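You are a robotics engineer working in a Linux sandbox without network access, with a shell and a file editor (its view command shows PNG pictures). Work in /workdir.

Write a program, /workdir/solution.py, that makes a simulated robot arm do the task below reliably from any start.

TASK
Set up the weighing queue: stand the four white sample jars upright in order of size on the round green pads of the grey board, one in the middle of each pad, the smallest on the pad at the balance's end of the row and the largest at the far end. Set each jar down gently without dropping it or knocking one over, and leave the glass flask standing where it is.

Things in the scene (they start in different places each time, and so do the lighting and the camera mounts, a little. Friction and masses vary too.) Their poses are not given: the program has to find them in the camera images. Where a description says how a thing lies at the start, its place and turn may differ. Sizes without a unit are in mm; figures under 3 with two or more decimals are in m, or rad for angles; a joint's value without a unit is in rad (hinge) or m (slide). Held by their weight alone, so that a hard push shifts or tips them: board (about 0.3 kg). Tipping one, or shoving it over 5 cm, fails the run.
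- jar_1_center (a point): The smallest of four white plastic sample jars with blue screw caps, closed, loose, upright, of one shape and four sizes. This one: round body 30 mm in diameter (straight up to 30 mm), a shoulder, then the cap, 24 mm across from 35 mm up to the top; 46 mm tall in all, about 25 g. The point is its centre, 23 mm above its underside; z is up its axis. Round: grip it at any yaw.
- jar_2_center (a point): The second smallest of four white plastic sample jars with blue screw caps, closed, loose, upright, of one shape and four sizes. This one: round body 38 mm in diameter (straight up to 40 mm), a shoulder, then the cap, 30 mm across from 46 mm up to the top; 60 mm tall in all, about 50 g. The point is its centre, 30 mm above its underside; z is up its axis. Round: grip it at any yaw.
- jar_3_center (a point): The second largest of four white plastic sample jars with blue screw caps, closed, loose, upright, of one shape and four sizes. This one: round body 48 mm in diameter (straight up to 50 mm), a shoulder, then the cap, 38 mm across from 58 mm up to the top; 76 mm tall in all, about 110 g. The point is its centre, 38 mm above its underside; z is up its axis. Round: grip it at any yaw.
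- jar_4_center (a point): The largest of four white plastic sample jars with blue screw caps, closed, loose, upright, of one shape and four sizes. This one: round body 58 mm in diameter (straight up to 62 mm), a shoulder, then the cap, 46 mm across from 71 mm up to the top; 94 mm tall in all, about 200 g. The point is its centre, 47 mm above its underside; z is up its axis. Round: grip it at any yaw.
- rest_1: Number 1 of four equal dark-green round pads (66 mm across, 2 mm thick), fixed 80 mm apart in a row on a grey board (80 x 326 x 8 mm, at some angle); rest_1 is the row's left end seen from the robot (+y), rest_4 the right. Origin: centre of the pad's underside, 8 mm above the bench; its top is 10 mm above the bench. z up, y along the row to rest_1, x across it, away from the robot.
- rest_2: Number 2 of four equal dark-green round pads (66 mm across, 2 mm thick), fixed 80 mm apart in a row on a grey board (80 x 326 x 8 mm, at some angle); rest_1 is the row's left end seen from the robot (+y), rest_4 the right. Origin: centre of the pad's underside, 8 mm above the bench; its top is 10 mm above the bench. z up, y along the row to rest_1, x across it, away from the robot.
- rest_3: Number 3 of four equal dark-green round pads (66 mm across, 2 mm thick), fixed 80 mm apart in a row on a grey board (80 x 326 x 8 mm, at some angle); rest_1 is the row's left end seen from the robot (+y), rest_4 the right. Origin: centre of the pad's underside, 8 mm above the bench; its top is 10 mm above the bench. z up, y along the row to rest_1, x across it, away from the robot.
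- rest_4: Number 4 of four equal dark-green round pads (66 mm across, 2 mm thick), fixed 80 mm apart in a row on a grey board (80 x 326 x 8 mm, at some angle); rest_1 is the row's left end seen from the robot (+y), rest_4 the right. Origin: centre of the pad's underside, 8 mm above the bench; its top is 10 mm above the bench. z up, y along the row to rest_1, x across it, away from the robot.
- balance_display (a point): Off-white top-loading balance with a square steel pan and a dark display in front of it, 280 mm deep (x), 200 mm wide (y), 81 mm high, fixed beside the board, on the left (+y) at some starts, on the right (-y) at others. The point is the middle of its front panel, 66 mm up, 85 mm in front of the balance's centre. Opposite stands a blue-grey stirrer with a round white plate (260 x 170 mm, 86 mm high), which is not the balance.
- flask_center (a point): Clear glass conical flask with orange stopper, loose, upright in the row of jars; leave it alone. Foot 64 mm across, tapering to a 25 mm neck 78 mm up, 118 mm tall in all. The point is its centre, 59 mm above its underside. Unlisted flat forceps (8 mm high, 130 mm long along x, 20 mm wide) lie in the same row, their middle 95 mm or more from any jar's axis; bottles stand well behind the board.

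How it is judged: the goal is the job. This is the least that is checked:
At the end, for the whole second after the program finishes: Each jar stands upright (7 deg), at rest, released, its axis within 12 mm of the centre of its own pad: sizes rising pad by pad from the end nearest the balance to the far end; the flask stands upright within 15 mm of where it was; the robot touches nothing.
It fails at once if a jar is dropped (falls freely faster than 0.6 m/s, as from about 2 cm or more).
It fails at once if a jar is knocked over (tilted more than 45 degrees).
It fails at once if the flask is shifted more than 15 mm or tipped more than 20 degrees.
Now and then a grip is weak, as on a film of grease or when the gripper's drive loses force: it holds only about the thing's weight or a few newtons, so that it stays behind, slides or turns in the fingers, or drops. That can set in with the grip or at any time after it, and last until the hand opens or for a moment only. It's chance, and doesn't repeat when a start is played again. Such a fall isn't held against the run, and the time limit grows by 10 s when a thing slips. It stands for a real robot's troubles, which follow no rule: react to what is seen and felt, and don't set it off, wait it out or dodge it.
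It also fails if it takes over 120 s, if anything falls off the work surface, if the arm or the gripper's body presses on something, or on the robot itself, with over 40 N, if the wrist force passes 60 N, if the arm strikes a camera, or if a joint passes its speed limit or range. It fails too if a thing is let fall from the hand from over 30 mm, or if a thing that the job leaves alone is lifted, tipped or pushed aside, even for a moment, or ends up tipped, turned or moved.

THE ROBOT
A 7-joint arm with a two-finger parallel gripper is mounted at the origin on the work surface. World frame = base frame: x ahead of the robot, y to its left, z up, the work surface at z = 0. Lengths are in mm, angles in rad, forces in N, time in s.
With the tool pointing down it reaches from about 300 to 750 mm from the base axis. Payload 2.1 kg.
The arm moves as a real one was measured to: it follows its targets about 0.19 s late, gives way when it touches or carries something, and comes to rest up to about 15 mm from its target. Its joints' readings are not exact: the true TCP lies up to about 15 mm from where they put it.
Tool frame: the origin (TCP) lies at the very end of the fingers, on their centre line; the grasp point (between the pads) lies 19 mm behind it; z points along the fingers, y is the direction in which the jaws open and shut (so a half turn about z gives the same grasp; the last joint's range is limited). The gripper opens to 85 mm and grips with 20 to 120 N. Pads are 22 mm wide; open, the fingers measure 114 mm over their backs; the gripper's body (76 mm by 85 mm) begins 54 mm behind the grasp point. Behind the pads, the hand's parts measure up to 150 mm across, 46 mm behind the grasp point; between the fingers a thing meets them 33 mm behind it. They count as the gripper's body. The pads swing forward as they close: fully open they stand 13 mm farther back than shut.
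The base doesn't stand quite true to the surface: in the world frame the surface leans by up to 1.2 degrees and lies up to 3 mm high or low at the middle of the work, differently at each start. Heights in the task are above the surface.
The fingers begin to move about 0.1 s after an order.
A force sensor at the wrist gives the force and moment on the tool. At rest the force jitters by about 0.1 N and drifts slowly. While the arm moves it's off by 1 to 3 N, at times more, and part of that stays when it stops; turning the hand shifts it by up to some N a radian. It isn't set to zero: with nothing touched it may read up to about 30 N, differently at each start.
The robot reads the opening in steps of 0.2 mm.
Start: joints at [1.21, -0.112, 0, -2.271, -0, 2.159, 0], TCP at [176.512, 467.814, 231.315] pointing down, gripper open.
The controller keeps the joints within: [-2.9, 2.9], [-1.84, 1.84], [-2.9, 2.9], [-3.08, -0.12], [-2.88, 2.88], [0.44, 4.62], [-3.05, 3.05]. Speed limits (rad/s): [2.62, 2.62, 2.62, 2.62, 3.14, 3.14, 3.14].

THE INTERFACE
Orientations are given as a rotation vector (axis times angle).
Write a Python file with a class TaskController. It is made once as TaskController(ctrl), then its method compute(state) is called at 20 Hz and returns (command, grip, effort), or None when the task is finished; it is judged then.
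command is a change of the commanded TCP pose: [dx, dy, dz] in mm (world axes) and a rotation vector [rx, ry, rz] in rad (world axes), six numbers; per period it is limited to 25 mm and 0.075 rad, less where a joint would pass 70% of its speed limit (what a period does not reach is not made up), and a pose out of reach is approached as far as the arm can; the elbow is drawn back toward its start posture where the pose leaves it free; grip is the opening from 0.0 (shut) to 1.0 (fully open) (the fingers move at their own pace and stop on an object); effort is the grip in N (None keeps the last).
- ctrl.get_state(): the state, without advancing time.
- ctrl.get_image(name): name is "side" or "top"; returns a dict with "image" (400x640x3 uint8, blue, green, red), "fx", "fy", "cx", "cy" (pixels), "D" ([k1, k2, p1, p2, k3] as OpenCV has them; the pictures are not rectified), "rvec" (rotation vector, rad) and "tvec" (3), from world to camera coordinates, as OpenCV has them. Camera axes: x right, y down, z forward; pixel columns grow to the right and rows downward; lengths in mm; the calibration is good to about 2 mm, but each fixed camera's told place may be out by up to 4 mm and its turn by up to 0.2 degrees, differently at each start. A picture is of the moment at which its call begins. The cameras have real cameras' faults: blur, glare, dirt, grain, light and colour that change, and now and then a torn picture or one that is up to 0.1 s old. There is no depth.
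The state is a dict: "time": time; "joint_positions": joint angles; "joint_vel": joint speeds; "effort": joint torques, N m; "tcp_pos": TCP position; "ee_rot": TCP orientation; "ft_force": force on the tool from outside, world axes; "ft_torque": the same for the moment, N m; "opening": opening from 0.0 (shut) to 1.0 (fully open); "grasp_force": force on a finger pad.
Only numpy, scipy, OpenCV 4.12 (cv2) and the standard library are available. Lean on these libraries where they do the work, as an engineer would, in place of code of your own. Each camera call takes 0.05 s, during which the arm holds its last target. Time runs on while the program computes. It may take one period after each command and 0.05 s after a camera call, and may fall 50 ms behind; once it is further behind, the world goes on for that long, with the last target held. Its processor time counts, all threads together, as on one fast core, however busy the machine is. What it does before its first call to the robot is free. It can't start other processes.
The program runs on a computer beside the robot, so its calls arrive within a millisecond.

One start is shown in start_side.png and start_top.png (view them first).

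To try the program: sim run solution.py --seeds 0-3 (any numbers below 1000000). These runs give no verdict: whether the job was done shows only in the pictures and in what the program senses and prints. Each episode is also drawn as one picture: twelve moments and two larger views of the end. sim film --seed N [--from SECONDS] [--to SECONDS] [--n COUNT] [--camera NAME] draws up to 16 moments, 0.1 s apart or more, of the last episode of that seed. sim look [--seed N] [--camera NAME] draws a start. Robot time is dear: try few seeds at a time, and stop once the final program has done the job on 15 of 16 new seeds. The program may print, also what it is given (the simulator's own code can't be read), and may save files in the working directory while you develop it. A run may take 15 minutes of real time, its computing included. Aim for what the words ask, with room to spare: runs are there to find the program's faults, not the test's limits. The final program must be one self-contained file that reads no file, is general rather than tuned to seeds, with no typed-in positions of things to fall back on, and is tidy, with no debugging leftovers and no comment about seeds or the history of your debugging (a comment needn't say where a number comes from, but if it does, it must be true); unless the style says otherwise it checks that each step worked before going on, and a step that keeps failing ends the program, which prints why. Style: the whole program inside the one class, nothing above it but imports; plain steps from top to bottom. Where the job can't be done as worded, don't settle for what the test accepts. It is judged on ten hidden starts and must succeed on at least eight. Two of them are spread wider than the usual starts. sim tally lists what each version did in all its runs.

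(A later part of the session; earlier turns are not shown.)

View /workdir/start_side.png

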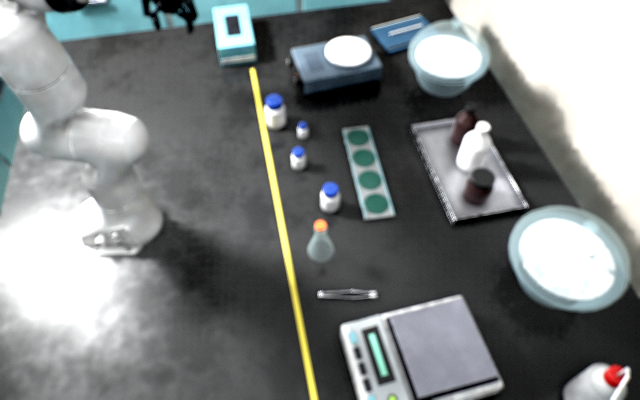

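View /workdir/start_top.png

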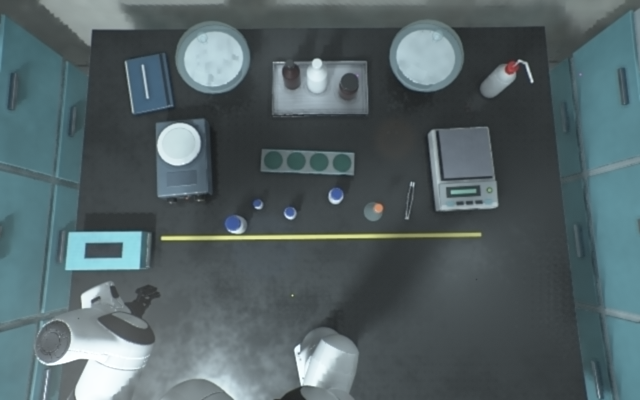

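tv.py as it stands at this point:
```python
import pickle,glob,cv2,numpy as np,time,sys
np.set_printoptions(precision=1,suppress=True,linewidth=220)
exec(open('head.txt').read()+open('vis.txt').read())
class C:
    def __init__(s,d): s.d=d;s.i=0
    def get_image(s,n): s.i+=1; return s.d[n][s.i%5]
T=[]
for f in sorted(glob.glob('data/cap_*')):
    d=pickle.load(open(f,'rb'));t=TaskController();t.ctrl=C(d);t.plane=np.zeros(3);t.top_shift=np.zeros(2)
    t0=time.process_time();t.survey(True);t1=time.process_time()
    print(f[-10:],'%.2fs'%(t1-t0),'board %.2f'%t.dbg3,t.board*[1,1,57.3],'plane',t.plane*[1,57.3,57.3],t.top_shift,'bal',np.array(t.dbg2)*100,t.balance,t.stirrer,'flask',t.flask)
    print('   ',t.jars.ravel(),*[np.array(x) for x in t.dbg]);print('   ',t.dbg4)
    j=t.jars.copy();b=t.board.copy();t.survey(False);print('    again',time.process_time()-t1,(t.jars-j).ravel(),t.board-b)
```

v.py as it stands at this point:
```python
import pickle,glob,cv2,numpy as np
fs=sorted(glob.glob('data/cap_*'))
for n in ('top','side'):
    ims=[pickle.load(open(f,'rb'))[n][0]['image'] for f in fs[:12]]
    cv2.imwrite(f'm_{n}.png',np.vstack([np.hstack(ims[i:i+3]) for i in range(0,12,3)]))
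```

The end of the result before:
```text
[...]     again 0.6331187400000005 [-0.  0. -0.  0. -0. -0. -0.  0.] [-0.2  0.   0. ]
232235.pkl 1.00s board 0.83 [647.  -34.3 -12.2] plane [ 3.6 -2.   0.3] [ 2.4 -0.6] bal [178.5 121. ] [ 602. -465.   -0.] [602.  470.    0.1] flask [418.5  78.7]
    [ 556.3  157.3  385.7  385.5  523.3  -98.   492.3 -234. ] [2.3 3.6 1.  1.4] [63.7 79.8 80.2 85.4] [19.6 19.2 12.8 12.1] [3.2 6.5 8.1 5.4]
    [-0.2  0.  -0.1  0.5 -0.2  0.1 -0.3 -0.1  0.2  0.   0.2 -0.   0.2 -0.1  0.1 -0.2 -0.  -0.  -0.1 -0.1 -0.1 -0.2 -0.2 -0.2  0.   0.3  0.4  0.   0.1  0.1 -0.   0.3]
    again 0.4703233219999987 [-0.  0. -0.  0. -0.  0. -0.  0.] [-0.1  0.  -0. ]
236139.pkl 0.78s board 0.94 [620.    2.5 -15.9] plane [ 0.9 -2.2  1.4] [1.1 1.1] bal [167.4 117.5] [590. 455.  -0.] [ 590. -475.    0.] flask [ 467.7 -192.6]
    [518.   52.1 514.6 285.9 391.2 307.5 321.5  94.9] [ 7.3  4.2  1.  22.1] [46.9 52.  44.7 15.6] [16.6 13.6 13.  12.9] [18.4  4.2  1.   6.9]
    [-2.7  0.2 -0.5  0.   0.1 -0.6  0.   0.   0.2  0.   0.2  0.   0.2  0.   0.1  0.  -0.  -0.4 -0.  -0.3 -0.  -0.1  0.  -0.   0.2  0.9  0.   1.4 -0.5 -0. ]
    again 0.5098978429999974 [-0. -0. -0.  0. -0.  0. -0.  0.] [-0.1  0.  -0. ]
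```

```bash
cd /workdir; python3 - <<'E'
s=open('vis.txt').read()
a=s.index('    def match_caps');b=s.index('    def find_flask')
s=s[:a]+'''    def cap_at(self, cam, pixel, k):
        """The middle of jar k's cap, if it is seen at this pixel and the jar stands on the bench or the board."""
        point = self.back_project(cam, pixel, self.CAP_MIDDLE[k])
        return self.back_project(cam, pixel, self.CAP_MIDDLE[k] + self.ground(point[:2]))

    def match_caps(self, cams):
        """For each jar, smallest first, its cap's pixel in each camera (None where it isn't seen)."""
        spots = [self.spots(cam, self.BLUE, 60, 7) for cam in cams]
        options = []
        for k in range(4):
            points = [[self.cap_at(cam, spot[0], k) for spot in seen] for cam, seen in zip(cams, spots)]
            costs = [{None: 14.0}, {None: 14.0}]
            for c in range(2):
                for i, (_, area, strength) in enumerate(spots[c]):
                    rims = points[c][i][2] + np.array([-0.5, 0.5]) * (self.HEIGHT[k] - self.CAP_START[k])
                    full = cv2.contourArea(self.outline(cams[c], points[c][i], self.CAP[k] / 2, *rims))
                    costs[c][i] = (np.log(area / full) / 0.3) ** 2 + (np.log(strength / spots[c][0][2]) / 0.4) ** 2
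            pairs = []
            for i, j in itertools.product(*costs):
                apart = 0 if None in (i, j) else np.linalg.norm(points[0][i] - points[1][j])
                pairs.append((costs[0][i] + costs[1][j] + (apart / 10) ** 2, i, j))
            options.append(sorted(pairs, key=lambda pair: pair[0])[:7])

        def total(choice):
            used = [(c, pair[c]) for pair in choice for c in (1, 2) if pair[c] is not None]
            return sum(pair[0] for pair in choice) + 100 * (len(used) - len(set(used)))

        best = min(itertools.product(*options), key=total)
        self.dbg = ([b[0] for b in best], [sum(x is None for x in b) for b in best], sorted(map(total, itertools.product(*options)))[:2])
        if total(best) > 100 or max(pair[0] for pair in best) > 24:
            raise RuntimeError("the caps of four standing jars are not in sight")
        return [[None if i is None else seen[i][0] for seen, i in zip(spots, pair[1:])] for pair in best]

'''+s[b:]
s=s.replace('''        caps = self.match_caps(top, side)
        rough = np.array([self.back_project(top, pixel, h)[:2] for (pixel, _), h in zip(caps, self.CAP_MIDDLE)])
''','''        caps = self.match_caps((top, side))
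        rough = np.array([(self.cap_at(side, b, k) if a is None else self.cap_at(top, a, k))[:2]
                          for k, (a, b) in enumerate(caps)])
''')
s=s.replace('''            errors = [in_top + p[14:] - np.vstack([[c[0] for c in caps], pads[0]]), in_side[4:] - pads[1]]
            errors += [in_side[k] - caps[k][1] for k in range(4) if caps[k][1] is not None]
            prior = (p[11:] - np.r_[self.plane, self.top_shift]) / [3, 0.012, 0.012, 2, 2]
''','''            model = (in_top + p[14:], in_side)
            errors = [model[c][4:] - pads[c] for c in range(2)]
            errors += [model[c][k] - caps[k][c] for k in range(4) for c in range(2) if caps[k][c] is not None]
            prior = (p[11:] - np.r_[self.plane, self.top_shift]) / [3, 0.008, 0.012, 2, 2]
''')
s+='''
    def ground(self, xy):
        """Height of what a jar would stand on at a place."""
        return self.bench(xy) + self.PAD_TOP * self.over_board(xy)
'''
open('vis.txt','w').write(s)
h=open('head.txt').read().replace('import cv2','import itertools\n\nimport cv2').replace(', linear_sum_assignment','').replace('(CAP_START + HEIGHT) / 2','(CAP_START + HEIGHT) / 2 + 2')
open('head.txt','w').write(h)
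E
python3 tv.py | grep -v again
cat > mot.txt <<'E'
    # ------------------------------------------------------------------ moving the arm

    def step(self, goal=None, correct=True):
        """One control period toward a pose (x, y, z, jaw angle). The arm's friction and sag are taken out by
        feeding back how far it is from where an arm that merely lags would be."""
        goal = self.goal if goal is None else np.array(goal, float)
        change = goal - self.goal
        command = np.r_[change[:3], 0, 0, change[3]]
        if correct:
            cos, sin = np.cos(self.lagged[3]), np.sin(self.lagged[3])
            down = Rotation.from_matrix([[-sin, cos, 0], [cos, sin, 0], [0, 0, -1]])
            turn = (down * Rotation.from_rotvec(self.state["ee_rot"]).inv()).as_rotvec()
            error = np.r_[self.lagged[:3] - self.state["tcp_pos"], turn]
            command += 0.13 * error + (0 if self.error is None else 0.4 * (error - self.error))
        self.error = error if correct else None
        self.lagging += 0.5 * (goal - self.lagging)
        self.lagged += 0.35 * (self.lagging - self.lagged)
        self.goal = goal
        yield command

    def hold(self, seconds, correct=True):
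        for _ in range(round(seconds / self.PERIOD)):
            yield from self.step(correct=correct)

    def settle(self, tolerance=1.0):
        """Wait until the arm has come to its goal."""
        for _ in range(30):
            if np.linalg.norm(self.state["tcp_pos"] - self.goal[:3]) < tolerance:
                return
            yield from self.step()
        if np.linalg.norm(self.state["tcp_pos"] - self.goal[:3]) > tolerance + 4:
            raise RuntimeError("the arm does not reach its goal")

    def halt(self):
        """Stop where the arm is now."""
        here = np.r_[self.state["tcp_pos"], self.lagged[3]]
        yield from self.step(here, correct=False)
        self.lagging, self.lagged = here.copy(), here.copy()

    def follow(self, path, speed, stop=None):
        """Run smoothly along a row of poses from the present goal. Returns False if stop() cut it short."""
        path = np.vstack([self.goal, path])
        legs = np.diff(path, axis=0)
        times = np.r_[0, np.cumsum(np.maximum(np.linalg.norm(legs[:, :3], axis=1) / speed, abs(legs[:, 3]) / 1.1))]
        ticks = np.arange(1, np.ceil(times[-1] / self.PERIOD) + 1) * self.PERIOD
        poses = np.array([np.interp(ticks, times, column) for column in path.T]).T
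        ramp = 4 + int(speed / 80)
        poses = np.vstack([path[:1]] * (ramp - 1) + [poses] + [path[-1:]] * ramp)
        for i in range(len(poses) - ramp + 1):
            if stop and stop():
                yield from self.halt()
                return False
            yield from self.step(poses[i:i + ramp].mean(axis=0))
        return True

    def at_height(self, z):
        return np.r_[self.goal[:2], z, self.goal[3]]

    def feel_down(self, lowest):
        """Creep down until something is touched, or to a lowest height. Returns whether something was."""
        forces = [self.state["ft_force"][2]]
        while self.state["tcp_pos"][2] > lowest and self.goal[2] > lowest - 8:
            yield from self.step(self.at_height(self.goal[2] - self.CREEP * self.PERIOD))
            forces.append(self.state["ft_force"][2])
            if forces[-1] - np.median(forces[-15:]) > 2.0 or forces[-1] - forces[0] > 4.0:
                yield from self.halt()
                return True
        yield from self.halt()
        return False

E
cat > ex2t.txt <<'E'
    PERIOD=0.05; CREEP=14
    def __init__(self,ctrl):
        self.ctrl=ctrl;self.g=self.run();self.log=[];self.grip=1.;self.shots=[]
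    def compute(self,st):
        import pickle,time
        self.state=st
        try: d=next(self.g)
        except StopIteration:
            pickle.dump((self.log,self.shots,self.side,self.board,self.plane,self.jars),open('data/ex2_%d.pkl'%(time.time()*1000),'wb')); return None
        self.log.append((st,self.goal.copy(),self.lagged.copy(),self.error))
        return d,self.grip,40
    def run(self):
        R=Rotation.from_rotvec(self.state['ee_rot']).as_matrix()
        self.goal=np.r_[self.state['tcp_pos'],np.arctan2(R[1,1],R[0,1])];self.lagging=self.goal.copy();self.lagged=self.goal.copy();self.error=None
        self.plane=np.zeros(3);self.top_shift=np.zeros(2)
        self.survey(True)
        pads=self.to_world(self.board,self.PADS)
        i=max((1,2),key=lambda i:np.linalg.norm(pads[i]-self.flask));p=pads[i];z=self.bench(p)+10
        self.grip=0
        yield from self.follow([np.r_[p,170,self.board[2]]],450)
        yield from self.follow([self.at_height(z+25)],200)
        yield from self.settle(2)
        ok=yield from self.feel_down(z-25)
        print(ok,self.state['time'],self.state['tcp_pos']-np.r_[p,z])
        self.shots.append((self.ctrl.get_state(),self.photo('side')))
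        yield from self.follow([self.at_height(self.goal[2]+15)],60)
        yield from self.settle(1)
        self.shots.append((self.ctrl.get_state(),self.photo('side')))
E
cat head.txt vis.txt mot.txt ex2t.txt > ex2.py; sim run ex2.py --seeds 0-5
```

```text
156170.pkl 1.37s board 0.83 [633.1  57.7  15.4] plane [-0.4 -0.4  0.6] [-3.4  1. ] bal [171.1 125.5] [588.1 480.    0. ] [ 628.1 -475.    -0. ] flask [398.2  60.5]
    [ 480.2  109.6  506.5  176.9  407.8 -363.3  498.9   -2.8] [2.8 4.6 8.  2.1] [0 0 0 0] [17.4 18.1]
    [ 0.2 -0.2  0.2 -0.1  0.2 -0.   0.1  0.  -0.3 -0.4 -0.2 -0.2 -0.  -0.1  0.1  0.  -0.1  0.2  0.2  0.1 -0.2 -0.   0.   0.3  0.2  0.  -0.  -0.1 -1.1  0.1  0.1  0.7]
158292.pkl 1.13s board 0.86 [636.4 -31.  -16.9] plane [ 0.5 -0.5  0.5] [ 0.4 -1.8] bal [176.7 114.8] [ 601.4 -465.     0.1] [611.4 475.    0.1] flask [555.5  54.2]
    [ 510.1 -125.   444.8 -177.8  460.1  225.8  486.9  -14.9] [2.  0.6 0.9 1.2] [0 0 0 0] [ 4.7 15.9]
    [-0.   0.3  0.1  0.1  0.1 -0.1  0.2 -0.3  0.2 -0.2  0.1 -0.1 -0.1 -0.  -0.2  0.   0.1 -0.2 -0.2 -0.1 -0.1 -0.  -0.   0.  -0.2 -0.1 -0.   0.2 -0.3  0.6  0.4  0.2]
192489.pkl 1.02s board 0.84 [643.   44.8  -7.4] plane [-0.3 -0.2  0.9] [0.7 0.2] bal [172.  101.4] [588. 470.  -0.] [ 598.  -465.    -0.1] flask [474.7 -62.7]
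    [ 392.4 -241.2  540.7   96.9  360.7 -322.8  420.2  229.9] [3.3 0.5 0.8 0.7] [0 0 0 0] [ 5.4 14.9]
    [-0.   0.   0.1 -0.   0.1 -0.1  0.1 -0.1 -0.  -0.5 -0.  -0.2 -0.   0.  -0.1  0.3 -0.3  0.   0.   0.2 -0.3 -0.   0.   0.3  0.9 -0.1 -0.1 -0.3 -0.2  0.4  0.4  0.1]
193744.pkl 0.96s board 0.83 [618.2 -40.7   3. ] plane [ 0.4 -0.  -0.3] [-0.4 -0.3] bal [173.4 107.6] [ 618.2 -465.    -0. ] [633.2 470.    0.1] flask [ 355.1 -107.7]
    [ 436.7 -220.7  495.2   15.6  392.8  358.8  479.4 -133.6] [1.7 1.6 1.9 0.3] [0 0 0 0] [ 5.6 13.9]
    [ 0.  -0.   0.  -0.   0.   0.   0.1  0.   0.   0.1 -0.   0.  -0.  -0.1 -0.  -0.2  0.1  0.1  0.1 -0.1 -0.  -0.1 -0.1  0.1  0.1 -0.2 -0.2 -0.1 -0.3  0.2  0.1  0.2]
194773.pkl 1.00s board 0.85 [644.5   2.9 -13.9] plane [ 1.2 -0.3  0.1] [ 0.8 -0.1] bal [173.5 109.8] [614.5 455.   -0. ] [ 614.5 -480.     0. ] flask [481.2 265.8]
    [ 478.7  -46.2  575.2  293.7  482.9  176.7  506.7 -118.9] [4.3 0.9 1.1 0.7] [0 0 0 0] [ 7.  17.7]
    [ 0.1  0.1  0.1 -0.1  0.2 -0.2  0.2 -0.3  0.  -0.1 -0.1 -0.1 -0.1 -0.1 -0.2 -0.1 -0.2 -0.1 -0.1  0.2 -0.2  0.2  0.3  0.2  0.1  0.5  0.3 -0.2 -0.4 -0.   0.   0.3]
194862.pkl 1.09s board 0.89 [628.  -24.6 -14.1] plane [ 0.4 -0.1  0.5] [ 1.  -0.4] bal [175.8 120.1] [ 613. -460.   -0.] [628. 490.   0.] flask [489.8 164.5]
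    [ 477.2 -149.9  472.5 -259.   588.  -245.4  519.8  345.5] [1.4 0.2 0.4 1.3] [0 0 0 0] [ 3.4 14.4]
    [-0.   0.1  0.1  0.   0.1 -0.   0.1 -0.1  0.1 -0.3  0.  -0.1 -0.  -0.  -0.1  0.1  0.2  0.   0.  -0.2 -0.1 -0.1 -0.1  0.1 -0.2 -0.2 -0.1  0.2 -0.3  0.3  0.4  0.3]
213498.pkl 1.12s board 0.92 [636.  -19.6  -4.1] plane [ 1.7 -1.   0. ] [1.2 0.7] bal [177.5 121.5] [ 611. -460.    0.] [601.  475.    0.1] flask [491.4 285.1]
    [ 537.4 -257.3  423.3  -83.8  393.2  275.6  453.7    0.1] [1.4 0.8 1.8 0.7] [0 0 0 0] [ 4.8 15. ]
    [ 0.2 -0.3  0.1 -0.1  0.1  0.   0.1  0.2 -0.2 -0.  -0.1 -0.1  0.  -0.1  0.1 -0.2 -0.2  0.4  0.3  0.1 -0.1  0.2  0.1  0.1 -0.1 -0.4 -0.3  0.2 -0.2 -0.1 -0.   0.2]
218384.pkl 1.00s board 0.75 [634.4  59.6  -9.5] plane [ 0.5 -0.3  0.4] [ 1.6 -0.5] bal [176.4 110.7] [594.4 460.    0.1] [ 594.4 -480.     0. ] flask [ 478. -327.]
    [463.   90.2 395.4 271.6 474.1 -31.4 525.8 143. ] [2.1 1.1 0.6 0.8] [0 0 0 0] [ 4.6 16. ]
    [ 0.  -0.   0.  -0.   0.1 -0.   0.1 -0.  -0.  -0.2 -0.  -0.1 -0.   0.  -0.   0.1  0.1  0.  -0.  -0.1 -0.2  0.1  0.1  0.2  0.1 -0.  -0.  -0.1 -0.3 -0.   0.   0.4]
219443.pkl 1.13s board 0.81 [624.1  60.8   9.8] plane [ 0.6 -0.2 -0.2] [-1.4 -0.8] bal [179.6 122.6] [604.1 455.   -0. ] [ 624.1 -475.     0.1] flask [450.  79.]
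    [ 531.2  251.9  377.8 -268.4  490.1  -23.2  542.1 -101.8] [1.6 1.7 0.3 0.3] [0 0 0 0] [ 4.  12.2]
    [ 0.1 -0.   0.1 -0.   0.1 -0.   0.1  0.  -0.  -0.  -0.  -0.1 -0.  -0.2 -0.  -0.2  0.   0.1  0.1 -0.1  0.1  0.2  0.1 -0.1 -0.3 -0.1 -0.   0.3 -0.6 -0.1  0.   0.5]
220820.pkl 1.07s board 0.93 [641.2 -26.5   9.9] plane [ 1.6 -1.5 -0.1] [ 0.7 -3. ] bal [168.3 120.9] [611.2 475.   -0.1] [ 596.2 -465.    -0.1] flask [512.1 304.4]
    [ 550.8   19.4  427.7  -55.5  447.7 -186.8  387.1 -329.4] [4.7 4.  2.7 1.6] [0 0 0 0] [13.  21.8]
    [ 0.2 -0.   0.2 -0.1  0.2 -0.2  0.1 -0.3 -0.  -0.1 -0.1 -0.1 -0.2 -0.1 -0.2 -0.1 -0.3  0.6  0.4  0.2 -0.3  0.7  0.4  0.2 -0.7  0.2  0.1  0.4  0.2 -0.3 -0.2 -0.1]
232235.pkl 1.16s board 0.83 [646.8 -34.8 -12.2] plane [ 2.4 -1.2  0.4] [ 2.2 -0.6] bal [178.3 121. ] [ 601.8 -465.    -0. ] [601.8 470.    0.1] flask [418.6  78.9]
    [ 556.   156.2  385.7  385.5  523.2  -98.7  492.3 -234.4] [2.9 5.  1.1 1.1] [0 0 0 0] [10.  16.4]
    [ 0.2  0.   0.2 -0.1  0.2 -0.1  0.2 -0.2 -0.  -0.1 -0.1 -0.1 -0.1 -0.1 -0.2 -0.1 -0.1  0.   0.   0.2 -0.2  0.4  0.5  0.2 -0.1  0.1  0.1  0.1 -0.4 -0.1 -0.   0.3]
236139.pkl 1.01s board 0.94 [619.   -0.5 -16. ] plane [ 0.3 -0.   0.1] [0.2 1.1] bal [166.9 117.4] [594. 455.  -0.] [ 589. -475.    0.] flask [ 467.3 -192.2]
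    [440.5 177.2 515.7  42.1 513.2 279.7 390.6 302.2] [15.2  1.9  0.8  5.2] [1 0 0 0] [23.1 26.8]
    [ 0.1  0.1  0.1  0.1  0.1  0.   0.1  0.   0.  -0.1  0.  -0.1  0.  -0.1  0.  -0.1 -0.   0.  -0.9  0.2  0.2  0.6 -0.3 -0.1 -0.   0.5  0.3 -0.5 -0.6 -0.3]
seed 0: ran (9.84 s, 0.19 s of it while the program computed)
  peaks (forces smoothed over 0.04 s; joint_speed as a share of its limit): {'wrist_N': 4.7, 'joint_speed': 0.41}
  printed:
    True 6.4917 [-2.83808344  0.35142407  8.38822764]
seed 1: ran (10.39 s, 0.19 s of it while the program computed)
  peaks (forces smoothed over 0.04 s; joint_speed as a share of its limit): {'wrist_N': 3.44, 'joint_speed': 0.49}
  printed:
    True 6.8917 [-2.33084229 -0.02051631  3.98245614]
seed 2: ran (10.37 s, 0.17 s of it while the program computed)
  peaks (forces smoothed over 0.04 s; joint_speed as a share of its limit): {'wrist_N': 4.31, 'joint_speed': 0.41}
  printed:
    True 6.7667 [-2.48358713  0.2622702   4.54265962]
seed 3: ran (10.27 s, 0.17 s of it while the program computed)
  peaks (forces smoothed over 0.04 s; joint_speed as a share of its limit): {'wrist_N': 4.65, 'joint_speed': 0.46}
  printed:
    True 6.625 [-2.5849822   0.0300518   4.76781205]
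seed 4: ran (10.12 s, 0.17 s of it while the program computed)
  peaks (forces smoothed over 0.04 s; joint_speed as a share of its limit): {'wrist_N': 3.01, 'joint_speed': 0.41}
  printed:
    True 6.5667 [-2.97145467  0.20679571  6.75122535]
seed 5: ran (10.27 s, 0.17 s of it while the program computed)
  peaks (forces smoothed over 0.04 s; joint_speed as a share of its limit): {'wrist_N': 3.67, 'joint_speed': 0.42}
  printed:
    True 6.6667 [-2.9645031  -0.29104793  5.41818012]
seed 0 drawn, picture: /workdir/pics/film_20_0.png
seed 1 drawn, picture: /workdir/pics/film_20_1.png
seed 2 drawn, picture: /workdir/pics/film_20_2.png
seed 3 drawn, picture: /workdir/pics/film_20_3.png
seed 4 drawn, picture: /workdir/pics/film_20_4.png
seed 5 drawn, picture: /workdir/pics/film_20_5.png
6 run
```

```bash
cd /workdir; cat > p2.py <<'E'
import pickle,glob,cv2,numpy as np
np.set_printoptions(precision=1,suppress=True,linewidth=200)
exec(open('head.txt').read()+open('vis.txt').read())
t=TaskController();T=[]
for k,f in enumerate(sorted(glob.glob('data/ex2_*'))):
    log,shots,bg,*_=pickle.load(open(f,'rb'))
    if k==0:
      for j,(st,g,l,e) in enumerate(log):
        if j%2==0 or j>75: print('%.2f'%st['time'],g[:3],st['tcp_pos']-g[:3],None if e is None else e*[1,1,1,57,57,57],st['ft_force']-log[0][0]['ft_force'])
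    row=[]
    for st,c in shots:
        u=t.project(c,st['tcp_pos'])
        r=c['image'].mean(2)/(bg['image'].mean(2)+1)
        for I in (c['image'],np.dstack([r]*3)*200):
            I=cv2.getRectSubPix(np.clip(I,0,255).astype(np.uint8),(60,50),(float(u[0]),float(u[1]-8)))
            I=cv2.resize(I,None,fx=6,fy=6,interpolation=cv2.INTER_CUBIC);cv2.circle(I,(180,198),2,(0,0,255),-1);row.append(I)
    T.append(np.hstack(row))
cv2.imwrite('m.png',np.vstack(T))
E
python3 p2.py
cat > tv2.py <<'E'
exec(open('tv.py').read().split('T=[]')[0])
T=[]
for n,f in enumerate(sorted(glob.glob('data/cap_*'))):
    d=pickle.load(open(f,'rb'));t=TaskController();t.ctrl=C(d);t.plane=np.zeros(3);t.top_shift=np.zeros(2);t.survey(True)
    if n==0: t.jars=t.jars[[0,2,1,3]]
    row=[]
    for nm in ('top','side'):
        c=t.photo(nm);sp=t.spots(c,t.BLUE,60,7);o=[]
        for k in range(4):
            u=t.project(c,np.r_[t.jars[k],t.CAP_MIDDLE[k]]);s=min(sp,key=lambda s:np.linalg.norm(s[0]-u))
            full=cv2.contourArea(t.outline(c,t.jars[k],t.CAP[k]/2,t.CAP_START[k],t.HEIGHT[k]))
            o.append('%5.2f (%3d)'%(np.log(s[1]/full),s[2]))
            row.append(cv2.resize(cv2.getRectSubPix(c['image'].astype('u1'),(36,36),(u[0],u[1]+4)),None,fx=5,fy=5,interpolation=cv2.INTER_CUBIC))
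        print(n,nm,*o,end='   ')
    print();T.append(np.hstack(row))
cv2.imwrite('m2.png',np.vstack([T[i] for i in (0,1,2,4,9,11)]))
E
python3 tv2.py
```

View /workdir/m.png

View /workdir/m2.png

```text
0.00 [178.1 465.9 231.2] [-1.6  1.9  0.2] [ 0.  0.  0.  0. -0.  0.] [0. 0. 0.]
0.79 [186.1 456.3 230.1] [-9.6 11.5  1.3] [ 1.2 -1.4 -0.2  0.  -0.   0. ] [ 0.  0. -0.]
0.89 [200.4 439.1 228.1] [-23.3  28.1   2.9] [ 5.1 -6.3 -0.4  0.  -0.   0.1] [-0.8  0.2  0.1]
0.99 [221.2 414.2 225.3] [-39.2  48.1   3.3] [  9.9 -13.    0.7   0.3  -0.2   0.5] [-1.4  1.5 -0.1]
1.09 [248.3 381.7 221.6] [-52.8  66.9   3.1] [ 11.6 -17.6   2.5   0.8  -0.5   0.7] [-1.9  1.8 -0.3]
1.19 [277.  347.3 217.6] [-56.3  76.6   3.4] [  7.6 -18.2   3.3   1.2  -0.6   0.7] [-1.1  1.7 -0.6]
1.29 [305.8 312.9 213.7] [-51.2  76.3   4.9] [ -1.3 -13.4   2.3   1.2  -0.5   0.8] [-1.1  0.9 -0.5]
1.39 [334.5 278.5 209.8] [-44.8  69.    7.2] [-9.3 -4.2  0.2  0.8 -0.5  1. ] [ 0.8  1.  -0.4]
1.49 [363.2 244.1 205.8] [-44.   60.9   9.3] [-10.8   4.7  -1.8   0.3  -0.5   1. ] [ 1.4 -0.1  0.3]
1.59 [392.  209.7 201.9] [-49.8  57.3  10.6] [-5.4  8.8 -3.1 -0.3 -0.4  0.8] [ 0.1 -0.2  0.7]
1.69 [420.7 175.3 198. ] [-58.3  59.1  11. ] [ 3.   7.1 -3.5 -0.7 -0.3  0.5] [-0.5 -0.7 -0.1]
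1.79 [449.4 140.9 194. ] [-66.   63.9  11.4] [10.6  2.4 -3.8 -1.2 -0.   0.1] [-1.3  0.7  0.1]
1.89 [478.1 106.5 190.1] [-71.4  67.3  11.2] [16.  -0.9 -3.6 -1.6  0.3 -0.2] [-0.2  0.5  0.5]
1.99 [506.9  72.  186.2] [-72.   66.5  11.6] [16.6 -0.2 -4.  -1.3  0.6 -0.4] [-0.7  0.6  0.4]
2.09 [535.6  37.6 182.2] [-70.3  65.   12.9] [14.9  1.3 -5.3 -1.   0.8 -0.3] [-0.5  0.2  0.3]
2.19 [564.3   3.2 178.3] [-67.2  65.   14.4] [11.8  1.3 -6.8 -1.   0.9 -0. ] [-1.   0.   0.4]
2.29 [588.9 -26.3 174.9] [-58.5  61.   14.6] [ 7.   0.7 -7.5 -0.8  1.4  0.1] [0.3 0.4 1.1]
2.39 [607.2 -48.1 172.4] [-45.1  49.1  12.2] [ 1.7  2.8 -6.3 -0.2  1.6  0.2] [-0.4 -0.7  0.2]
2.49 [619.  -62.3 170.8] [-30.   31.2   7.5] [-2.9  8.2 -3.   0.6  1.2  0.1] [-0.5 -0.8  0.1]
2.59 [624.5 -68.8 170. ] [-14.6  13.    0.7] [-6.9 12.7  2.2  1.1  0.5 -0.1] [-0.1 -1.3  0.2]
2.69 [624.8 -69.2 170. ] [-0.5 -1.7 -6.7] [-10.3  14.5   8.2   1.3  -0.2  -0.3] [ 0.2 -1.1 -0.3]
2.79 [624.8 -69.2 165. ] [ 7.7 -7.2 -6.9] [-12.6  13.1  12.3   1.3  -0.6  -0.4] [ 0.5 -0.7 -0.9]
2.89 [624.8 -69.2 153.3] [10.7 -4.8  3.4] [-12.9   7.4  10.6   1.   -0.7  -0.6] [-0.6 -0.5  0.3]
2.99 [624.8 -69.2 135. ] [11.4  0.2 21.5] [-12.3   0.9   3.4   0.5  -0.6  -0.9] [-0.9  0.1  0.6]
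3.09 [624.8 -69.2 115. ] [10.   3.7 38.2] [-10.5  -3.2  -6.1   0.1  -0.8  -1.1] [-0.2  1.2  1.5]
3.19 [624.8 -69.2  95. ] [ 6.8  3.9 48. ] [ -6.9  -3.7 -12.3  -0.1  -0.8  -1. ] [-0.6  0.1  1.9]
3.29 [624.8 -69.2  75. ] [ 2.7  1.6 49.6] [ -2.8  -1.5 -12.3  -0.1  -0.7  -0.7] [-0.7 -0.   1.1]
3.39 [624.8 -69.2  55.6] [-0.9 -0.4 44.6] [ 0.9  0.5 -7.2 -0.  -0.6 -0.2] [-1.4 -0.4  0.8]
3.49 [624.8 -69.2  41.9] [-3.1 -0.8 32.5] [ 3.1  0.8 -0.4  0.1 -0.6  0.1] [-0.7  0.4 -0.5]
3.59 [624.8 -69.2  34.8] [-3.5  0.2 16.2] [ 3.5 -0.2  6.6  0.2 -0.7  0.2] [-0.5  0.4 -0.6]
3.69 [624.8 -69.2  33.8] [-3.5  1.1 -0.3] [ 3.5 -1.1 12.6  0.2 -0.6  0.1] [-0.6  0.  -0.9]
3.79 [624.8 -69.2  33.8] [-3.5  1.6 -9.6] [ 3.5 -1.6 15.3  0.2 -0.6  0.1] [-0.6  0.1 -1. ]
3.89 [624.8 -69.2  33.8] [ -2.2   1.4 -10.2] [ 2.2 -1.4 12.8 -0.1 -0.3  0.2] [-0.8  0.3 -0.5]
3.99 [624.8 -69.2  33.8] [ 1.8  0.5 -6.8] [-1.8 -0.5  7.9 -0.3  0.1  0.4] [-0.5  0.5  0.5]
4.09 [624.8 -69.2  33.8] [ 5.   0.2 -2.9] [-5.  -0.2  3.4 -0.5  0.6  0.5] [-0.2 -0.   0.6]
4.19 [624.8 -69.2  33.8] [ 6.1  0.1 -0.5] [-6.1 -0.1  0.7 -0.6  0.8  0.3] [-0.3 -0.1  0.7]
4.29 [624.8 -69.2  33.8] [6.2 0.2 0.1] [-6.2 -0.2  0.  -0.5  0.8 -0.1] [-0.6  0.2  0.5]
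4.39 [624.8 -69.2  33.8] [ 5.9  0.4 -0.4] [-5.9 -0.4  0.5 -0.4  0.7 -0.5] [-0.7  0.3  0.3]
4.49 [624.8 -69.2  33.8] [ 5.5  0.4 -0.9] [-5.5 -0.4  0.9 -0.3  0.6 -0.8] [-0.7  0.4  0.2]
4.54 [624.8 -69.2  33.8] [ 5.3  0.2 -1.1] [-5.3 -0.2  1.2 -0.2  0.6 -0.8] [-0.6  0.3  0.3]
4.59 [624.8 -69.2  33.8] [ 5.1 -0.  -1.4] [-5.1  0.   1.4 -0.2  0.5 -0.7] [-0.5  0.2  0.2]
4.64 [624.8 -69.2  33.8] [ 4.8 -0.3 -1.7] [-4.8  0.3  1.7 -0.2  0.5 -0.6] [-0.5  0.1  0.3]
4.69 [624.8 -69.2  33.8] [ 4.5 -0.5 -1.9] [-4.5  0.5  1.9 -0.1  0.4 -0.5] [-0.8 -0.   0.3]
4.74 [624.8 -69.2  33.8] [ 4.1 -0.6 -2.1] [-4.1  0.6  2.1 -0.1  0.4 -0.5] [-0.6  0.   0.3]
4.79 [624.8 -69.2  33.8] [ 3.7 -0.6 -2.1] [-3.7  0.6  2.1 -0.1  0.3 -0.4] [-0.7  0.   0.1]
4.84 [624.8 -69.2  33.8] [ 3.4 -0.5 -2. ] [-3.4  0.5  2.  -0.1  0.3 -0.3] [-0.6  0.2  0.3]
4.89 [624.8 -69.2  33.8] [ 3.  -0.4 -1.8] [-3.   0.4  1.8 -0.1  0.3 -0.3] [-0.5  0.1  0.2]
4.94 [624.8 -69.2  33.8] [ 2.6 -0.3 -1.5] [-2.6  0.3  1.5 -0.1  0.2 -0.2] [-0.4  0.2  0.4]
4.99 [624.8 -69.2  33.8] [ 2.3 -0.1 -1.1] [-2.3  0.1  1.1 -0.1  0.2 -0.2] [-0.4  0.1  0.3]
5.04 [624.8 -69.2  33.8] [ 2.   0.  -0.7] [-2.  -0.   0.7 -0.1  0.2 -0.2] [-0.7 -0.   0.2]
5.09 [624.8 -69.2  33.1] [1.7 0.1 0.3] [-1.7 -0.1  0.4 -0.1  0.2 -0.2] [-0.6  0.2  0.1]
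5.14 [624.8 -69.2  32.4] [1.5 0.2 1.3] [-1.5 -0.2 -0.  -0.1  0.2 -0.1] [-0.8  0.1 -0. ]
5.19 [624.8 -69.2  31.7] [1.2 0.2 2.2] [-1.2 -0.2 -0.5 -0.1  0.1 -0.1] [-0.7 -0.1  0.4]
5.24 [624.8 -69.2  31. ] [1.  0.2 2.9] [-1.  -0.2 -0.9 -0.1  0.1 -0.1] [-0.6 -0.   0.5]
5.29 [624.8 -69.2  30.3] [0.7 0.2 3.4] [-0.7 -0.2 -1.2 -0.1  0.1 -0.1] [-0.5  0.   0.5]
5.34 [624.8 -69.2  29.6] [0.2 0.2 3.7] [-0.2 -0.2 -1.3 -0.1  0.  -0.1] [-0.5  0.1  0.4]
5.39 [624.8 -69.2  28.9] [-0.3  0.2  4. ] [ 0.3 -0.2 -1.5 -0.1 -0.  -0.1] [-0.6  0.3  0.2]
5.44 [624.8 -69.2  28.2] [-0.9  0.3  4.2] [ 0.9 -0.3 -1.6 -0.1 -0.1 -0. ] [-0.7  0.1  0.5]
5.49 [624.8 -69.2  27.5] [-1.4  0.3  4.4] [ 1.4 -0.3 -1.7 -0.1 -0.2 -0. ] [-0.5 -0.   0.5]
5.54 [624.8 -69.2  26.8] [-2.   0.4  4.6] [ 2.  -0.4 -2.  -0.2 -0.3 -0. ] [-0.5  0.   0.3]
5.59 [624.8 -69.2  26.1] [-2.4  0.5  4.9] [ 2.4 -0.5 -2.2 -0.2 -0.3 -0. ] [-0.8  0.2  0.3]
5.64 [624.8 -69.2  25.4] [-2.8  0.6  5.2] [ 2.8 -0.6 -2.6 -0.2 -0.4 -0. ] [-0.7  0.2  0.3]
5.69 [624.8 -69.2  24.7] [-3.1  0.7  5.6] [ 3.1 -0.7 -2.9 -0.2 -0.4 -0. ] [-0.5  0.1  0.4]
5.74 [624.8 -69.2  24. ] [-3.4  0.8  6. ] [ 3.4 -0.8 -3.4 -0.2 -0.4 -0. ] [-0.3  0.1  0.5]
5.79 [624.8 -69.2  23.3] [-3.7  0.9  6.5] [ 3.7 -0.9 -3.8 -0.2 -0.5 -0. ] [-0.4 -0.1  0.5]
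5.84 [624.8 -69.2  22.6] [-4.   0.9  6.9] [ 4.  -0.9 -4.2 -0.2 -0.5 -0. ] [-0.3  0.1  0.3]
5.89 [624.8 -69.2  21.9] [-4.2  0.9  7.3] [ 4.2 -0.9 -4.6 -0.2 -0.6 -0. ] [-0.6  0.   0.5]
5.94 [624.8 -69.2  21.2] [-4.4  0.9  7.6] [ 4.4 -0.9 -4.9 -0.2 -0.6  0. ] [-0.3  0.2  0.4]
5.99 [624.8 -69.2  20.5] [-4.3  0.9  7.6] [ 4.3 -0.9 -4.9 -0.2 -0.6  0. ] [-0.3  0.4  0.5]
6.04 [624.8 -69.2  19.8] [-4.2  0.7  7.4] [ 4.2 -0.7 -4.7 -0.2 -0.5  0. ] [-0.3  0.1  0.6]
6.09 [624.8 -69.2  19.1] [-3.9  0.6  7. ] [ 3.9 -0.6 -4.3 -0.2 -0.5  0. ] [-0.3  0.3  0.4]
6.14 [624.8 -69.2  18.4] [-3.7  0.5  6.3] [ 3.7 -0.5 -3.6 -0.1 -0.4  0. ] [-0.7  0.3  0.4]
6.19 [624.8 -69.2  17.7] [-3.5  0.4  5.5] [ 3.5 -0.4 -2.8 -0.1 -0.4  0. ] [-0.5 -0.   0.3]
6.24 [624.8 -69.2  17. ] [-3.4  0.4  4.7] [ 3.4 -0.4 -2.  -0.1 -0.3  0. ] [-0.7  0.2  0.3]
6.29 [624.8 -69.2  16.3] [-3.3  0.4  3.9] [ 3.3 -0.4 -1.2 -0.1 -0.3  0. ] [-0.7 -0.1  0.3]
6.34 [624.8 -69.2  15.6] [-3.3  0.4  3.2] [ 3.3 -0.4 -0.5 -0.1 -0.3  0. ] [-0.6  0.2  0.3]
6.39 [624.8 -69.2  14.9] [-3.3  0.4  2.7] [ 3.3 -0.4 -0.  -0.  -0.3 -0. ] [-0.5  0.1  0.3]
6.44 [621.7 -68.9  17.1] [0. 0. 0.] None [-2.2  0.4  4.4]
6.49 [621.7 -68.9  17.8] [ 0.3 -0.  -0.7] [-0.3  0.  -0.1 -0.  -0.2 -0. ] [-1.6  0.3  3.2]
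6.79 [621.7 -68.9  19.3] [ 0.3 -0.  -2.2] [-0.3  0.   0.1 -0.  -0.2  0. ] [-2.   0.5  4.9]
6.84 [621.7 -68.9  21.6] [ 0.3 -0.  -4.5] [-0.3  0.   0.5 -0.  -0.2  0. ] [-2.1  0.5  4.7]
6.89 [621.7 -68.9  24.6] [ 0.3 -0.  -7.5] [-0.3  0.   1.3 -0.  -0.2  0. ] [-1.9  0.3  4.2]
6.94 [621.7 -68.9  27.6] [  0.4  -0.  -10.4] [-0.4  0.   2.6  0.  -0.2  0. ] [-1.7  0.4  2.9]
6.99 [621.7 -68.9  29.8] [  0.4  -0.  -12.6] [-0.4  0.   4.3  0.  -0.2 -0. ] [-1.   0.4  1.3]
7.04 [621.7 -68.9  31.3] [  0.5  -0.1 -13.9] [-0.5  0.1  6.2  0.  -0.1 -0. ] [-0.7  0.3  0.2]
7.09 [621.7 -68.9  32.1] [  0.7  -0.2 -14.1] [-0.7  0.2  7.6  0.1 -0.1 -0. ] [-0.9  0.4  0. ]
7.14 [621.7 -68.9  32.1] [  1.3  -0.3 -12.9] [-1.3  0.3  8.2  0.1  0.  -0. ] [-0.7  0.4  0.3]
7.19 [621.7 -68.9  32.1] [  2.3  -0.5 -10.9] [-2.3  0.5  7.7  0.1  0.2 -0. ] [-0.6  0.3  0.3]
7.24 [621.7 -68.9  32.1] [ 3.5 -0.6 -8.5] [-3.5  0.6  6.2  0.1  0.4 -0. ] [-0.3  0.4 -0.3]
7.29 [621.7 -68.9  32.1] [ 4.8 -0.7 -5.8] [-4.8  0.7  4.3  0.2  0.6 -0. ] [-0.8  0.1  0.1]
7.34 [621.7 -68.9  32.1] [ 5.9 -0.8 -3.3] [-5.9  0.8  2.3  0.2  0.9 -0. ] [-0.  -0.1  0.6]
7.39 [621.7 -68.9  32.1] [ 6.6 -0.8 -1.3] [-6.6  0.8  0.6  0.2  1.  -0. ] [-0.5  0.2  1.1]
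7.44 [621.7 -68.9  32.1] [ 6.7 -0.7  0.1] [-6.7  0.7 -0.6  0.1  1.  -0. ] [-0.6  0.3  0.4]
7.49 [621.7 -68.9  32.1] [ 6.4 -0.6  0.9] [-6.4  0.6 -1.2  0.1  0.9 -0. ] [-0.4  0.2  0.7]
7.54 [621.7 -68.9  32.1] [ 5.8 -0.6  1.1] [-5.8  0.6 -1.3  0.1  0.8 -0. ] [-0.2  0.5  0.5]
7.59 [621.7 -68.9  32.1] [ 5.  -0.5  0.8] [-5.   0.5 -0.9  0.1  0.7 -0. ] [-0.3  0.2  0.3]
7.64 [621.7 -68.9  32.1] [ 4.1 -0.4  0.2] [-4.1  0.4 -0.3  0.1  0.5 -0. ] [-0.4  0.2  0.3]
7.69 [621.7 -68.9  32.1] [ 3.2 -0.4 -0.4] [-3.2  0.4  0.3  0.   0.4 -0. ] [-0.5  0.4  0.3]
7.74 [621.7 -68.9  32.1] [ 2.4 -0.3 -1. ] [-2.4  0.3  0.9  0.   0.3 -0. ] [-0.5  0.4  0.2]
7.79 [621.7 -68.9  32.1] [ 1.8 -0.2 -1.4] [-1.8  0.2  1.4  0.   0.2 -0. ] [-0.4  0.4  0.1]
7.84 [621.7 -68.9  32.1] [ 1.5 -0.2 -1.7] [-1.5  0.2  1.7  0.   0.2 -0. ] [-0.4  0.2  0.3]
7.89 [621.7 -68.9  32.1] [ 1.3 -0.1 -1.8] [-1.3  0.1  1.8  0.   0.2 -0. ] [-0.3  0.2  0.3]
7.94 [621.7 -68.9  32.1] [ 1.2 -0.1 -1.8] [-1.2  0.1  1.8  0.   0.2 -0. ] [-0.4  0.3  0.3]
7.99 [621.7 -68.9  32.1] [ 1.2 -0.1 -1.7] [-1.2  0.1  1.7  0.   0.2 -0. ] [-0.5  0.1  0.2]
8.04 [621.7 -68.9  32.1] [ 1.1 -0.1 -1.5] [-1.1  0.1  1.5  0.   0.1 -0. ] [-0.5  0.3  0.2]
8.09 [621.7 -68.9  32.1] [ 1.1 -0.  -1.2] [-1.1  0.   1.2  0.   0.1 -0. ] [-0.4  0.4  0.4]
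8.14 [621.7 -68.9  32.1] [ 1.1 -0.  -1. ] [-1.1  0.   1.   0.   0.1 -0. ] [-0.5  0.2  0.4]
8.19 [621.7 -68.9  32.1] [ 1.  -0.  -0.7] [-1.   0.   0.7  0.   0.1 -0. ] [-0.4  0.3  0.4]
8.24 [621.7 -68.9  32.1] [ 1.  -0.1 -0.4] [-1.   0.1  0.4  0.   0.1 -0. ] [-0.5  0.2  0.5]
0 top  0.15 ( 67) -0.03 ( 82) -0.07 ( 86) -0.08 ( 93)   0 side -0.12 ( 96)  0.04 (124) -0.86 (113) -0.38 (134)   
1 top  0.18 ( 49)  0.08 ( 64) -0.03 ( 74) -0.06 ( 64)   1 side -0.15 (118) -0.07 (129) -0.16 (133) -0.12 (128)   
2 top -0.15 ( 54)  0.02 ( 74) -0.08 ( 79) -0.10 ( 88)   2 side -0.09 ( 89) -0.03 (136) -0.08 (117) -0.12 (145)   
3 top  0.07 ( 61)  0.05 ( 64) -0.23 ( 93) -0.10 ( 87)   3 side -0.21 (136) -0.17 (107) -0.32 (140) -0.11 (132)   
4 top  0.21 ( 51) -0.01 ( 77) -0.12 ( 89) -0.06 ( 84)   4 side -0.34 (108) -0.16 (122) -0.27 (134) -0.13 (123)   
5 top  0.17 ( 58)  0.03 ( 74) -0.05 ( 73) -0.11 ( 86)   5 side -0.11 (142) -0.05 (142) -0.12 (141) -0.16 (134)   
6 top  0.12 ( 62)  0.01 ( 77) -0.18 ( 86) -0.05 ( 90)   6 side -0.09 (138) -0.07 (128) -0.23 (130) -0.07 (138)   
7 top  0.17 ( 57) -0.05 ( 78) -0.01 ( 72) -0.03 ( 88)   7 side -0.12 (127) -0.05 (133) -0.07 (136) -0.02 (140)   
8 top  0.16 ( 51) -0.19 ( 51) -0.06 ( 67) -0.04 ( 68)   8 side -0.19 (116) -0.22 (119) -0.13 (123) -0.14 (116)   
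9 top  0.01 ( 43) -0.17 ( 51) -0.14 ( 61) -0.17 ( 83)   9 side -0.08 (122) -0.02 (126) -0.05 (124) -0.14 (122)   
10 top  0.23 ( 63) -0.19 ( 79) -0.05 ( 80)  0.02 ( 85)   10 side -0.22 (108) -0.44 (113) -0.09 (110) -0.09 (117)   
11 top  1.69 ( 16) -0.08 ( 46) -0.10 ( 51) -0.39 ( 44)   11 side  0.13 ( 77)  0.08 ( 74) -0.14 (106) -0.50 (115)
```

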